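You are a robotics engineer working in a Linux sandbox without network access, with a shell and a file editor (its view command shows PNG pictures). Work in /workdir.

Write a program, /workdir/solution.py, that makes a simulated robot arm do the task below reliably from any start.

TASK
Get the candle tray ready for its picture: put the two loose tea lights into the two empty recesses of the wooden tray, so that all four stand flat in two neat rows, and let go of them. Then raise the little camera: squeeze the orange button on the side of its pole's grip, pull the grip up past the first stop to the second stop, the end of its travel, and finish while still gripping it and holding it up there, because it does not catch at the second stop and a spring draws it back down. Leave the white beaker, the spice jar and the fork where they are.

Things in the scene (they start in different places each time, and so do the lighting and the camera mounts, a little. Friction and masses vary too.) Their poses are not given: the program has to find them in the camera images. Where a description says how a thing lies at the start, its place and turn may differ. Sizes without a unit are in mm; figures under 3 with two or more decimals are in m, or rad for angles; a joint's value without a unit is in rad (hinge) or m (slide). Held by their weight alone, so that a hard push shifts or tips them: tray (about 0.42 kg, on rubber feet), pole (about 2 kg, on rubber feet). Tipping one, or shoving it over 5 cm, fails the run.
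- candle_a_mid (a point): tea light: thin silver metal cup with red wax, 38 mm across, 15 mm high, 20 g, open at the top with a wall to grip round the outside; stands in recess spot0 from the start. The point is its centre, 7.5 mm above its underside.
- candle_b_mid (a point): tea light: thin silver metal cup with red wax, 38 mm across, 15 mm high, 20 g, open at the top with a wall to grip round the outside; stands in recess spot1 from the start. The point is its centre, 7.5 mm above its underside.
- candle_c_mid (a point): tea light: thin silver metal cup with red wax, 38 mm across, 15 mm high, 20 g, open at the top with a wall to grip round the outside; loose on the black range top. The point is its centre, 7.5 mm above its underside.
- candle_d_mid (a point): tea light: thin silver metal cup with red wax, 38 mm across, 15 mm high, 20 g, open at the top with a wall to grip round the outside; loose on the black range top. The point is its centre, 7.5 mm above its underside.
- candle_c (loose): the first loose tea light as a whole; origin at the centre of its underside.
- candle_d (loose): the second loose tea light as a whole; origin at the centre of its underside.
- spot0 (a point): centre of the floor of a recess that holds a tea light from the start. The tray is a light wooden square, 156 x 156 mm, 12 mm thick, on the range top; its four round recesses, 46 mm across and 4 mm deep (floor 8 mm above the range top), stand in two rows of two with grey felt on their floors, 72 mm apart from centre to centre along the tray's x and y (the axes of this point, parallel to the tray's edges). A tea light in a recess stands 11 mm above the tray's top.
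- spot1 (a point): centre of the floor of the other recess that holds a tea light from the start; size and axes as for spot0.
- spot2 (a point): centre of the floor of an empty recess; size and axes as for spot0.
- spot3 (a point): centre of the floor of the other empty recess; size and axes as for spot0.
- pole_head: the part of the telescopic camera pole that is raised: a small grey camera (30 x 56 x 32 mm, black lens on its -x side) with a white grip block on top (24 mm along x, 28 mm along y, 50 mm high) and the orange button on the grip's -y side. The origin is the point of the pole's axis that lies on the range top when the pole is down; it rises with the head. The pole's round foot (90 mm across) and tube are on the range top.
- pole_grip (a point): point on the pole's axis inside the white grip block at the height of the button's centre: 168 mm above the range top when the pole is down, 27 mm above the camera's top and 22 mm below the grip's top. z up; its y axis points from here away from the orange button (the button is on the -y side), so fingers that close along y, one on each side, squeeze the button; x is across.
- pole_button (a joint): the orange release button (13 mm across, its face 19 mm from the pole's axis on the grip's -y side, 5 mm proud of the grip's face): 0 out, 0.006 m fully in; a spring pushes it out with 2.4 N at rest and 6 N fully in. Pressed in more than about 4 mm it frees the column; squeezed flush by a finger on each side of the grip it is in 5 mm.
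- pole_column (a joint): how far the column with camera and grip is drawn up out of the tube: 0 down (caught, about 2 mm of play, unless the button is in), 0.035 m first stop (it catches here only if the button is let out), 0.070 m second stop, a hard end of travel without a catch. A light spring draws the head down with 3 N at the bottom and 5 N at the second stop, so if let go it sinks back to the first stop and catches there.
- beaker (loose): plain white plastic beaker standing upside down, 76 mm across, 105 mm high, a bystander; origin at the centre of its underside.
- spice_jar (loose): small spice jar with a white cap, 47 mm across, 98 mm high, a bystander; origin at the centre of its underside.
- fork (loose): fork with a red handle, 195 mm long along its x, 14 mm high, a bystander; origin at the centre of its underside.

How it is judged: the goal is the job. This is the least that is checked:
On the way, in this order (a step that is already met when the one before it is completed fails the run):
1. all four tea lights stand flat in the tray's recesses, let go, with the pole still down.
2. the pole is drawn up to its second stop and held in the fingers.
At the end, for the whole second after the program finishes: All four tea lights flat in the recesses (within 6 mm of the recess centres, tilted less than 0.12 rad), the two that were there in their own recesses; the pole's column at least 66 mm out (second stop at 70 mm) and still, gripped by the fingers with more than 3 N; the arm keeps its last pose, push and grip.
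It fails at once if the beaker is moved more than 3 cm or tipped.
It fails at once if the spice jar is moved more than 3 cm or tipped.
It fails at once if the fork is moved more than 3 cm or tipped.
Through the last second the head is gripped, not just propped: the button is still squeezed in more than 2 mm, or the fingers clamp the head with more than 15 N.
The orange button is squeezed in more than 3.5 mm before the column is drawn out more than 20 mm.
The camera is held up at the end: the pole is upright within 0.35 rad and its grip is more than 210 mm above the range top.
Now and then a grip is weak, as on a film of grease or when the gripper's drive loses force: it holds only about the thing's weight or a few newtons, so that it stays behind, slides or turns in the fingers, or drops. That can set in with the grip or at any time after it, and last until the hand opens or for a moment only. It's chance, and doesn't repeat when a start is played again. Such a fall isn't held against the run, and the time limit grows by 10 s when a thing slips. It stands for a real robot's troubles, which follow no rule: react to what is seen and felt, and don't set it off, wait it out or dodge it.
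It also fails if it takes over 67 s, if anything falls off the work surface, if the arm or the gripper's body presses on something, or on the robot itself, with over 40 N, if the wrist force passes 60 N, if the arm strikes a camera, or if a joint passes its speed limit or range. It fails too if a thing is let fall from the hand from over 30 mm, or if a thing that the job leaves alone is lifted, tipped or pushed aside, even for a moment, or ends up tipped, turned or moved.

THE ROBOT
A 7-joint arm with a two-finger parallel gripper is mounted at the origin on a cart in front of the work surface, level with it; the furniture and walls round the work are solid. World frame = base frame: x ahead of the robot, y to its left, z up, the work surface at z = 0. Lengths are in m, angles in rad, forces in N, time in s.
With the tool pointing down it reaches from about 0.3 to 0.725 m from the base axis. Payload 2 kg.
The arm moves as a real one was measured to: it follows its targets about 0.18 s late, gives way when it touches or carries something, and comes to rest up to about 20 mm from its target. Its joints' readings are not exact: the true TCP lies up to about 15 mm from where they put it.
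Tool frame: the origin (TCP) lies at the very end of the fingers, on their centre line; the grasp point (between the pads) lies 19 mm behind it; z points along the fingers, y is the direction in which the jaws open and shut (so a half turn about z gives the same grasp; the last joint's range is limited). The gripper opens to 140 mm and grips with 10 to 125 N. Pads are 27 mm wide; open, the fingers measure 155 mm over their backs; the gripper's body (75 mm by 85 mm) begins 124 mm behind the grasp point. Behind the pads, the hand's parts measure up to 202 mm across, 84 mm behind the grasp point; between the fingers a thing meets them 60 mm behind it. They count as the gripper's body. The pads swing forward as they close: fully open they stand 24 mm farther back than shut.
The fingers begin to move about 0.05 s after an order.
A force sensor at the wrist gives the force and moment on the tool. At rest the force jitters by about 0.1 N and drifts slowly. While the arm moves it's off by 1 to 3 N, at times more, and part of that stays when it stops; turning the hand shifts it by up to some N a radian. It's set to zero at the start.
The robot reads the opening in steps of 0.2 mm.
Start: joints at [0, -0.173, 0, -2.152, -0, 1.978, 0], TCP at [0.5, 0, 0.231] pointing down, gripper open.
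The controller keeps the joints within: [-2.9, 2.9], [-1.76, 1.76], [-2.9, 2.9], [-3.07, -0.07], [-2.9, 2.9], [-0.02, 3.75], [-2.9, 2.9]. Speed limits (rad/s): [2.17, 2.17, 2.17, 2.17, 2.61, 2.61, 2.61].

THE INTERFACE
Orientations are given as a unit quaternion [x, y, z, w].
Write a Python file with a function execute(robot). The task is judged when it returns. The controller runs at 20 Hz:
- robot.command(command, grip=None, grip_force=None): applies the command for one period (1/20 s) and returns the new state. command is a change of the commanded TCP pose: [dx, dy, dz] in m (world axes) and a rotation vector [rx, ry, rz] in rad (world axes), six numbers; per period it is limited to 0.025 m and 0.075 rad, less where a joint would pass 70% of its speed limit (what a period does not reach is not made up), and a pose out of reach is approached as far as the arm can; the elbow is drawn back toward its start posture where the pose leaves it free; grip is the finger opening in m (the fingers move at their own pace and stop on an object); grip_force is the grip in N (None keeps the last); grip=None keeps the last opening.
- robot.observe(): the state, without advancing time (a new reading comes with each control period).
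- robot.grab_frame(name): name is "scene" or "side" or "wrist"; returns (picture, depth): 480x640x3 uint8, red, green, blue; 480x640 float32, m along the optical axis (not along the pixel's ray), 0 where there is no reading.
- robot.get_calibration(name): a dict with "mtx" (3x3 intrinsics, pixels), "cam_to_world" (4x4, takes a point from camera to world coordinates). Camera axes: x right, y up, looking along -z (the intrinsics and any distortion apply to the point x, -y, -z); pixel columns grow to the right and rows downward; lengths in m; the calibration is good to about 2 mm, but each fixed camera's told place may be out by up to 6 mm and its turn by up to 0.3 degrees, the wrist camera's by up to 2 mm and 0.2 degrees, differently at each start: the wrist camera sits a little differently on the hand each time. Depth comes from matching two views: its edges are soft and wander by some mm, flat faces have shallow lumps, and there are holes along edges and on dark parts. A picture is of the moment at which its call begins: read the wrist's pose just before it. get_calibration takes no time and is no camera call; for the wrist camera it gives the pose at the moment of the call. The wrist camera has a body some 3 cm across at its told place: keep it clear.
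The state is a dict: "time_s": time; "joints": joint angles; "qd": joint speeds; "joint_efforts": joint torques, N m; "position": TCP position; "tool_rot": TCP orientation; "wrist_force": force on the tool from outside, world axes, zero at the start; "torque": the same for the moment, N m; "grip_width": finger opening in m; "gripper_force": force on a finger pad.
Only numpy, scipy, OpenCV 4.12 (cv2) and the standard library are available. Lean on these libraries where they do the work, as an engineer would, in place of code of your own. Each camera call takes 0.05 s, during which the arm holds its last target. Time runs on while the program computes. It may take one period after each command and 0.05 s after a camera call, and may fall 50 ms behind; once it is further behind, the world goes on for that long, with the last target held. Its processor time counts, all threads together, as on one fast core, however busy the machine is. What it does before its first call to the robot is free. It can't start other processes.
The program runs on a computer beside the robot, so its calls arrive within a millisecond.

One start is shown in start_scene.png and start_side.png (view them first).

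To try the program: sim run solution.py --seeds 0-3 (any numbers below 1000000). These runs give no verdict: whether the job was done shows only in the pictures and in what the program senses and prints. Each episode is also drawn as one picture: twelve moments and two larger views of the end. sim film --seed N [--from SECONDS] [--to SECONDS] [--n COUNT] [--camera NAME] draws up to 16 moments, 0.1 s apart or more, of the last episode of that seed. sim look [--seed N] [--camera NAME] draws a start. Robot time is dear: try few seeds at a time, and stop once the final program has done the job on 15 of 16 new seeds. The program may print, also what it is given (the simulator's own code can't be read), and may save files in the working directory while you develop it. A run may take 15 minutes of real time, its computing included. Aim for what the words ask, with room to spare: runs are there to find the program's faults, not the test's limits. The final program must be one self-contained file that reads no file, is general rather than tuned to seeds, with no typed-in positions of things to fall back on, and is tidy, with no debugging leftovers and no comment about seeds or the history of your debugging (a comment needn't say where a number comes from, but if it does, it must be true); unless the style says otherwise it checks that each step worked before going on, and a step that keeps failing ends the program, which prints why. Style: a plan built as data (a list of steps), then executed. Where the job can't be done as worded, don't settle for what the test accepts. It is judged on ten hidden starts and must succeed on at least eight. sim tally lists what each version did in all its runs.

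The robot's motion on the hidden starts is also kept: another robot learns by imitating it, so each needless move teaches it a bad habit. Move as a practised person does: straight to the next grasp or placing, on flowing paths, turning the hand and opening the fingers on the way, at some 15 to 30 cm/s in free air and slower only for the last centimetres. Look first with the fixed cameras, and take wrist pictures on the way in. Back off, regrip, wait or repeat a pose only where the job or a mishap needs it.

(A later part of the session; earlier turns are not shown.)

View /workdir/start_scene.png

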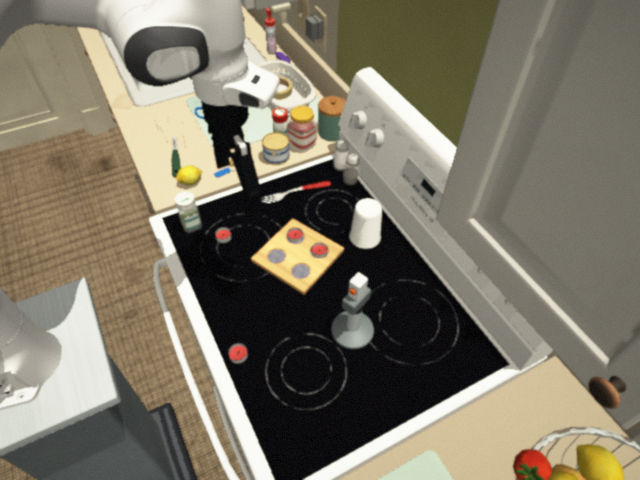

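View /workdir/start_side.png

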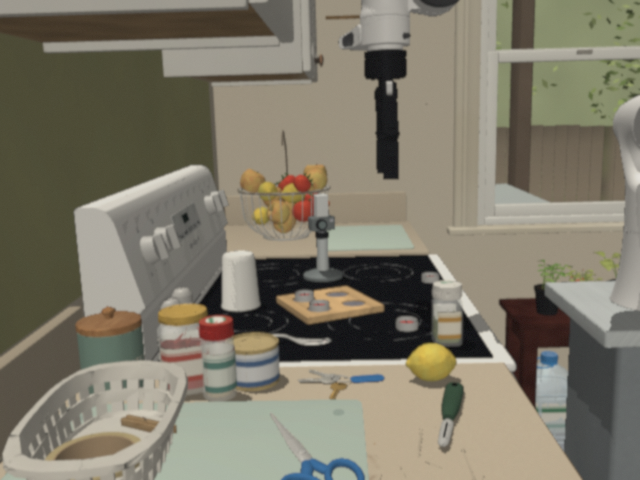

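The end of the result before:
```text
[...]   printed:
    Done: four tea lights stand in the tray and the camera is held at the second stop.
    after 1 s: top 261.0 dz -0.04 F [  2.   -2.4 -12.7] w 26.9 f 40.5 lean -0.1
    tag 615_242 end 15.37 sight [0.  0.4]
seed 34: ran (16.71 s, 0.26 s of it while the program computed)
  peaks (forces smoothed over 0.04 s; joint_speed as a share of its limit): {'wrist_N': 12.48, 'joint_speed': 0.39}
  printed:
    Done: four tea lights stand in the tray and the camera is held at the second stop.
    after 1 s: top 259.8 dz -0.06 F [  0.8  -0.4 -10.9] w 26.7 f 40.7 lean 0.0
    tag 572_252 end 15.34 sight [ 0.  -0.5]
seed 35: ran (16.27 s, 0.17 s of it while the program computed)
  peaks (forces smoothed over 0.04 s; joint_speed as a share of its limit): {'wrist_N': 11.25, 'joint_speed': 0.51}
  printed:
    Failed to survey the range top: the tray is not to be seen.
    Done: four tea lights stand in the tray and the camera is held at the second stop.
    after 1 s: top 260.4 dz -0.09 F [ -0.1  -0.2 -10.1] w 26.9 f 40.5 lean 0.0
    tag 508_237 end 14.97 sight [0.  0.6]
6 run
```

```bash
cd /workdir && cat part1.py
```

```bash
cd /workdir && cat part2.py
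```

```bash
cd /workdir && cat part3.py; cat replay.py; cat devtail.py; ls exp
```

```text
"""Fill the candle tray, then draw the camera pole up to its second stop and hold it there.

The fixed cameras give the layout; wrist pictures taken on the way in give the last
millimetres. The job is a list of steps (make_plan) that run_plan carries out, retrying mishaps.
Lengths are in m, angles in rad, forces in N. A hand pose is [x, y, z, yaw], fingers down,
with z measured from the range top.
"""
from collections import Counter
from contextlib import suppress
from dataclasses import dataclass
from itertools import permutations, product
from typing import Callable

import cv2
import numpy as np
from scipy.interpolate import BSpline
from scipy.optimize import least_squares
from scipy.spatial.transform import Rotation

cv2.setNumThreads(1)

# Sizes of the things.
CANDLE_RADIUS, CANDLE_HEIGHT = 0.019, 0.015
WAX_RADIUS, WAX_EDGE_HEIGHT, WAX_MEAN_HEIGHT = 0.0177, 0.011, 0.0077
TRAY_HALF, TRAY_TOP = 0.078, 0.012
RECESS_RADIUS, RECESS_FLOOR = 0.023, 0.0084   # the floor with its felt
RECESSES = 0.036 * np.array([[1, 1], [-1, 1], [-1, -1], [1, -1]])
GRIP_HALF, GRIP_TOP = np.array([0.012, 0.014]), 0.190
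CAMERA_HALF, CAMERA_BELOW_TOP = np.array([0.015, 0.028]), 0.049
COLUMN_TRAVEL = 0.070

# How the hand holds them. The fingers give a little, so they read less than a thing's width.
CANDLE_OPENING, CANDLE_FORCE, CANDLE_READINGS = 0.055, 20.0, (0.030, 0.042)
POLE_OPENING, POLE_FORCE, POLE_READINGS = 0.062, 40.0, (0.0245, 0.0285)
CANDLE_TIP_HEIGHT = 0.0045   # of the fingertips over a tea light's underside
POLE_TIP_DEPTH = 0.038       # of the fingertips under the grip's top
POLE_LOAD = 7.0              # rough pull of the head and its spring
STOP_PULL = 2.5              # the added pull by which the end stop is known

# How the hand moves.
PERIOD = 0.05
SPEED, TURN_SPEED, ACCELERATION, LANDING_SPEED = 0.27, 1.25, 0.9, 0.02
LOOK_DISTANCES = (0.14, 0.07, 0.02)   # wrist pictures are taken this far short of a thing
LOOK_RADIUS = 0.03                    # how far from its expected place a thing is sought
LOW_CLEAR = 0.03                      # height at which the fingertips clear all low things
MAX_TRIES = 4


class StepFailed(Exception):
    """A step did not work; the message says why."""


class NoUseRetrying(StepFailed):
    """A failure that another try cannot mend."""


def turn(angle):
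    """Matrix of a turn in the plane."""
    c, s = np.cos(angle), np.sin(angle)
    return np.array([[c, -s], [s, c]])


def length(vectors):
    return np.linalg.norm(vectors, axis=-1)


def circle(xy, radius):
    angles = np.arange(16) * np.pi / 8
    return xy + radius * np.c_[np.cos(angles), np.sin(angles)]


def ease(t):
    t = np.clip(t, 0, 1)
    return t * t * (3 - 2 * t)


def wrap(angle, period):
    return (angle + period / 2) % period - period / 2


# ------------------------------------------------------------------ pictures

class View:
    """One colour and depth picture, and the pose of the camera that took it."""

    def __init__(self, robot, name):
        state = robot.observe()
        calibration = robot.get_calibration(name)
        self.rgb, self.depth = robot.grab_frame(name)
        self.name = name
        self.mtx = np.asarray(calibration["mtx"])
        pose = np.asarray(calibration["cam_to_world"])
        self.rot, self.eye = pose[:3, :3] @ np.diag([1.0, -1.0, -1.0]), pose[:3, 3].copy()
        self.tcp = np.array(state["position"])
        self.hand = Rotation.from_quat(state["tool_rot"]).as_matrix()
        self.width = state["grip_width"]
        self._level()

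    def _level(self):
        """Turn and lift the view, about the TCP, to put the black range top at z = 0."""
        u, v = self.pixels(6)
        points, pivot = self.points(u, v), np.array([*self.tcp[:2], 0.0])
        flat = points[(self.rgb[v, u].max(-1) < 70) & (abs(points[:, 2]) < 0.03)] - pivot
        if len(flat) < 60:
            raise StepFailed(f"the {self.name} camera does not see the range top")
        basis, keep = np.c_[flat[:, :2], np.ones(len(flat))], slice(None)
        for _ in range(5):
            plane = np.linalg.lstsq(basis[keep], flat[keep, 2], rcond=None)[0]
            error = abs(flat[:, 2] - basis @ plane)
            keep = error <= 3 * np.median(error)
        self.floor = flat[keep, :2] + pivot[:2]
        self.tilt, self.rise = np.array([-plane[1], plane[0], 0.0]), -plane[2]
        fix = Rotation.from_rotvec(self.tilt).as_matrix()
        self.rot, self.hand = fix @ self.rot, fix @ self.hand
        self.eye = self.tcp + fix @ (self.eye - self.tcp) + [0, 0, self.rise]
        self.tcp[2] += self.rise

    @property
    def yaw(self):
        return np.arctan2(self.hand[1, 0], self.hand[0, 0])

    def shift(self, xy):
        """Move everything in the view sideways."""
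        self.eye[:2] += xy
        self.floor += xy

    def pixels(self, stride):
        v, u = np.mgrid[:self.depth.shape[0]:stride, :self.depth.shape[1]:stride]
        return u.ravel(), v.ravel()

    def rays(self, u, v):
        (fx, _, cx), (_, fy, cy) = self.mtx[:2]
        return np.stack([(u - cx) / fx, (v - cy) / fy, np.ones(np.shape(u))], -1) @ self.rot.T

    def points(self, u, v):
        """World points of pixels; NaN where there is no depth."""
        depth = self.depth[v, u]
        return self.eye + self.rays(u, v) * np.where(depth > 0, depth, np.nan)[..., None]

    def on_plane(self, u, v, z):
        """Where the pixels' rays meet the level plane at height z."""
        rays = self.rays(u, v)
        return self.eye[:2] + rays[..., :2] * ((z - self.eye[2]) / rays[..., 2:])

    def project(self, points):
        seen = (np.asarray(points) - self.eye) @ self.rot @ self.mtx.T
        return seen[..., :2] / np.maximum(seen[..., 2:], 1e-3)

    def window(self, outline, heights):
        """Mask of the pixels that can show what lies within an outline, between two heights."""
        corners = self.project([[*p, z] for p in outline for z in heights])
        mask = np.zeros(self.depth.shape, np.uint8)
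        cv2.fillConvexPoly(mask, cv2.convexHull(corners.clip(-5e3, 5e3).astype(np.int32)), 1)
        return mask

    def red(self, region):
        """Mask of the red pixels within a region."""
        v, u = np.nonzero(region & (self.rgb[..., 0] > 40))
        r, g, b = self.rgb[v, u].astype(np.float32).T
        mask = np.zeros_like(region)
        mask[v, u] = (r > 1.45 * g) & (r > g + 22) & (g - b < 0.22 * (r - b))
        return mask

    def wood(self, region):
        """Mask of the wood-coloured pixels within a region."""
        hsv = cv2.cvtColor(self.rgb, cv2.COLOR_RGB2HSV)
        washed_out = cv2.inRange(hsv, (9, 35, 225), (38, 200, 255))
        return region & (cv2.inRange(hsv, (9, 55, 45), (34, 200, 255)) | washed_out)

    def outline(self, mask, hidden_above):
        """Points on a mask's edge, less those where the frame or a higher thing cuts it off."""
        x, y, w, h = cv2.boundingRect(mask)
        x, y = max(x - 1, 0), max(y - 1, 0)
        box = mask[y:y + h + 2, x:x + w + 2].astype(np.int8)
        found = []
        for axis, step in ((0, np.array([0, 1])), (1, np.array([1, 0]))):
            jump = np.diff(box, axis=axis)
            v, u = np.nonzero(jump)
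            edge = np.c_[u + x, v + y] + 0.5 * step
            beyond = np.rint(edge - 2.5 * jump[v, u][:, None] * step).astype(int)
            beyond = beyond.clip(0, np.array(mask.shape[::-1]) - 1)
            found.append(edge[~(self.points(*beyond.T)[:, 2] > hidden_above)])
        return np.vstack(found).T


def blobs(mask, min_pixels):
    """Pixel columns and rows of each connected patch of a mask."""
    count, labels, stats, _ = cv2.connectedComponentsWithStats(mask)
    for i in range(1, count):
        x, y, w, h, area = stats[i]
        if area >= min_pixels:
            v, u = np.nonzero(labels[y:y + h, x:x + w] == i)
            yield u + x, v + y


def patch(view, u, v):
    """Mask of the given pixels, with any holes among them filled."""
    mask = np.zeros(view.depth.shape, np.uint8)
    mask[v, u] = 1
    contours, _ = cv2.findContours(mask, cv2.RETR_EXTERNAL, cv2.CHAIN_APPROX_SIMPLE)
    return cv2.drawContours(mask, contours, -1, 1, cv2.FILLED)


def robust_fit(misfit, guess, scales):
    """Fit an outline, coarse to fine; returns the parameters and the misfit of each point."""
    for scale in scales:
        guess = least_squares(misfit, guess, loss="cauchy", f_scale=scale, x_scale="jac",
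                              max_nfev=12, ftol=1e-4, gtol=None).x
    return guess, abs(misfit(guess))


def box_distance(points, pose, half, corner=0.0):
    """Signed distance from a rectangle with the pose [x, y, yaw] and rounded corners."""
    over = abs((points - pose[:2]) @ turn(pose[2])) - half + corner
    return length(np.maximum(over, 0)) + np.minimum(over.max(-1), 0) - corner


# ------------------------------------------------------------------ finding the things

@dataclass
class Candle:
    xy: np.ndarray
    base: float      # height of its underside
    close_up: bool   # seen by the wrist camera, and so to within a millimetre


def find_candles(view, region):
    """The tea lights whose wax shows within a mask of the picture."""
    candles = []
    for u, v in blobs(view.red(region), 30):
        points = view.points(u, v)
        points = points[np.isfinite(points[:, 2])]
        if len(points) < 15:
            continue
        wax = np.median(points[:, 2])
        spread = view.on_plane(u, v, wax)
        short, long = sorted(cv2.minAreaRect(spread.astype(np.float32))[1])
        r, g, _ = np.median(view.rgb[v, u], axis=0)
        if short < 0.021 or not 0.026 < long < 0.043 or g < 0.34 * r:   # the fork's handle: slim, deeper red
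            continue
        base = wax - WAX_MEAN_HEIGHT
        edge = view.outline(patch(view, u, v), base + 0.03)
        if edge.shape[1] < 20:
            continue
        # The wax that shows is the part of its disc that also lies within the cup's mouth.
        rings = np.array([view.on_plane(*edge, base + z) for z in (WAX_EDGE_HEIGHT, CANDLE_HEIGHT)])
        xy, misfit = robust_fit(lambda c: length(rings - c).max(0) - WAX_RADIUS, spread.mean(0), [0.001])
        if np.median(misfit) < 0.0015 + length(view.eye - [*xy, wax]) / view.mtx[0, 0]:
            candles.append(Candle(xy, base, view.name == "wrist"))
    return candles


def wax_score(view, xy):
    """1 if wax shows in the recess at a place, -1 if it is seen to be empty, 0 if it is hidden."""
    spots = circle(xy, 0.008)
    u, v = np.rint(view.project(np.c_[spots, np.full(len(spots), RECESS_FLOOR + WAX_EDGE_HEIGHT)])).astype(int).T
    inside = (u >= 0) & (v >= 0) & (u < view.depth.shape[1]) & (v < view.depth.shape[0])
    u, v = u[inside], v[inside]
    red = view.red(view.window(circle(xy, 0.02), (0, 0.03)))[v, u]
    return np.sum((2.0 * red - 1) * (view.points(u, v)[:, 2] < 0.03)) / len(spots)


def candle_near(view, xy, radius, base=0.0):
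    """The tea light nearest to a place, or None if there is none within the radius."""
    region = view.window(circle(xy, radius + 0.025), (base, base + 0.03))
    near = [c for c in find_candles(view, region) if length(c.xy - xy) < radius]
    return min(near, key=lambda c: length(c.xy - xy), default=None)


def box_corners(pose, half):
    return pose[:2] + (np.sign(RECESSES) * half) @ turn(pose[2]).T


def recess_places(tray):
    return tray[:2] + RECESSES @ turn(tray[2]).T


def tray_wood(view, region):
    """Mask of the wood within a region of the picture that stands as high as the tray."""
    wood = view.wood(region)
    v, u = np.nonzero(wood)
    z = view.points(u, v)[:, 2]
    glare = (z < 0.005) & (view.rgb[v, u, 0] < 75)
    stray = glare | (z < -0.006) | (z > TRAY_TOP + 0.015)
    wood[v[stray], u[stray]] = 0
    return cv2.medianBlur(wood, 3)


def match_tray(view, wood, centre, radius, yaws):
    """The rough [x, y, yaw] at which a plan of the tray best covers the wood in a picture."""
    cell = 0.003

    def grid(half):
        steps = np.arange(-round(half / cell), round(half / cell) + 1) * cell
        return np.stack(np.meshgrid(steps, steps), -1)

    ground, plan = centre + grid(0.12 + radius), grid(0.12)
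    pixels = view.project(np.dstack([ground, np.full(ground.shape[:2], TRAY_TOP)]))
    seen = cv2.remap(wood, pixels.astype(np.float32), None, cv2.INTER_NEAREST).astype(np.float32)
    best = (-np.inf, None)
    for yaw in yaws:
        pose = np.array([0, 0, yaw])
        holes = length(plan[:, :, None] - recess_places(pose)).min(-1) < RECESS_RADIUS
        model = np.where((box_distance(plan, pose, TRAY_HALF) < 0) & ~holes, 1, -1).astype(np.float32)
        _, score, _, (column, row) = cv2.minMaxLoc(cv2.matchTemplate(seen, model, cv2.TM_CCORR))
        if score > best[0]:
            best = (score, np.array([*(ground[row, column] - plan[0, 0]), yaw]))
    return best[1]


def find_tray(view, centre, radius, yaws):
    """The tray's [x, y, yaw] near a place, fitted to its edges; None if too little of it shows."""
    wood = tray_wood(view, view.window(circle(centre, radius + 0.115), (0, TRAY_TOP)))
    edge = view.outline(wood, TRAY_TOP + 0.007)
    if edge.shape[1] < 100:
        return None
    edge = edge[:, ::edge.shape[1] // 400 + 1]
    top, floor, foot = (view.on_plane(*edge, z) for z in (TRAY_TOP, RECESS_FLOOR, 0.001))

    def misfit(fit):
        # Walls that face the camera are wood too, so those edges lie at the walls' feet.
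        # The fourth parameter is how far blur makes the wood spread.
        rim = np.minimum(box_distance(top, fit, TRAY_HALF), box_distance(foot, fit, TRAY_HALF))
        places = recess_places(fit)[:, None]
        hole = RECESS_RADIUS - np.maximum(length(top - places), length(floor - places)).min(0)
        return np.maximum(rim, hole) - fit[3]

    fit, error = robust_fit(misfit, [*match_tray(view, wood, centre, radius, yaws), 0], [0.002, 0.0007])
    return fit[:3] if np.mean(error < 0.002) > 0.5 and abs(fit[3]) < 0.004 else None


@dataclass
class Pole:
    xy: np.ndarray
    yaw: float   # up to a half turn, which gives the same grasp
    top: float   # height of the grip's top


def head_pixels(view, xy, radius):
    """Columns, rows and points of what is as high as the pole's head, near a place."""
    v, u = np.nonzero(view.window(circle(xy, radius + 0.035), (0.13, GRIP_TOP + COLUMN_TRAVEL + 0.01)))
    points = view.points(u, v)
    near = (length(points[:, :2] - xy) < radius + 0.035) & (points[:, 2] > 0.125) & ~on_robot(view, points)
    return u[near], v[near], points[near]


def grip_top(view, u, v, points):
    """Height of the top of the white grip block among the head's pixels; None if not seen."""
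    heights = points[view.rgb[v, u].min(-1) > 45, 2]
    if len(heights) < 40:
        return None
    top = np.median(heights[heights > np.percentile(heights, 95) - 0.005])
    return top if GRIP_TOP - 0.015 < top < GRIP_TOP + COLUMN_TRAVEL + 0.015 else None


def find_pole(view, xy, radius, yaw=None):
    """The pole's head near a place, from the tops of its grip and camera; None if not seen."""
    u, v, points = head_pixels(view, xy, radius)
    top = grip_top(view, u, v, points)
    if top is None:
        return None
    cap = (abs(points[:, 2] - top) < 0.004) & (view.rgb[v, u].min(-1) > 45)
    centre = np.median(view.on_plane(u[cap], v[cap], top), axis=0)
    shoulder = top - CAMERA_BELOW_TOP
    deck = (abs(points[:, 2] - shoulder) < 0.004) & (length(points[:, :2] - centre) < 0.036)
    if min(cap.sum(), deck.sum()) < 20:
        return None
    if yaw is None:
        offsets = points[deck, :2] - centre
        yaw = np.arctan2(*np.linalg.eigh(offsets.T @ offsets)[1][::-1, 0])
    cap_edge = view.on_plane(*view.outline(patch(view, u[cap], v[cap]), top + 0.01), top - 0.002)
    deck_edge = view.on_plane(*view.outline(patch(view, u[deck], v[deck]), shoulder + 0.005), shoulder - 0.002)
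    if min(len(cap_edge), len(deck_edge)) < 15:
        return None

    def misfit(fit):   # the fourth parameter is how far the soft depth edges spread
        return np.r_[box_distance(cap_edge, fit, GRIP_HALF, 0.003),
                     box_distance(deck_edge, fit, CAMERA_HALF, 0.004)] - fit[3]

    fit, error = robust_fit(misfit, [*centre, yaw, 0], [0.002, 0.001])
    return Pole(fit[:2], fit[2], top) if np.mean(error < 0.003) > 0.5 and abs(fit[3]) < 0.003 else None


def on_robot(view, points):
    """Which points may belong to the robot: its fingers, or the arm and hand above them."""
    x, y, z = ((points - view.tcp) @ view.hand).T
    if view.name == "wrist":
        pads = (z < 0.008) & (abs(y) > view.width / 2 - 0.006) & (abs(y) < view.width / 2 + 0.02)
        return (abs(x) < 0.03) & (abs(y) < 0.11) & (pads | (z < -0.06))
    reach = length(view.tcp[:2])
    along, aside = (points[:, :2] @ turn(np.arctan2(view.tcp[1], view.tcp[0]))).T
    return ((np.hypot(x, y) < 0.12) & (z < 0.01)) | ((along < reach + 0.12) & (abs(aside) < 0.2) & (z < -0.12))
```

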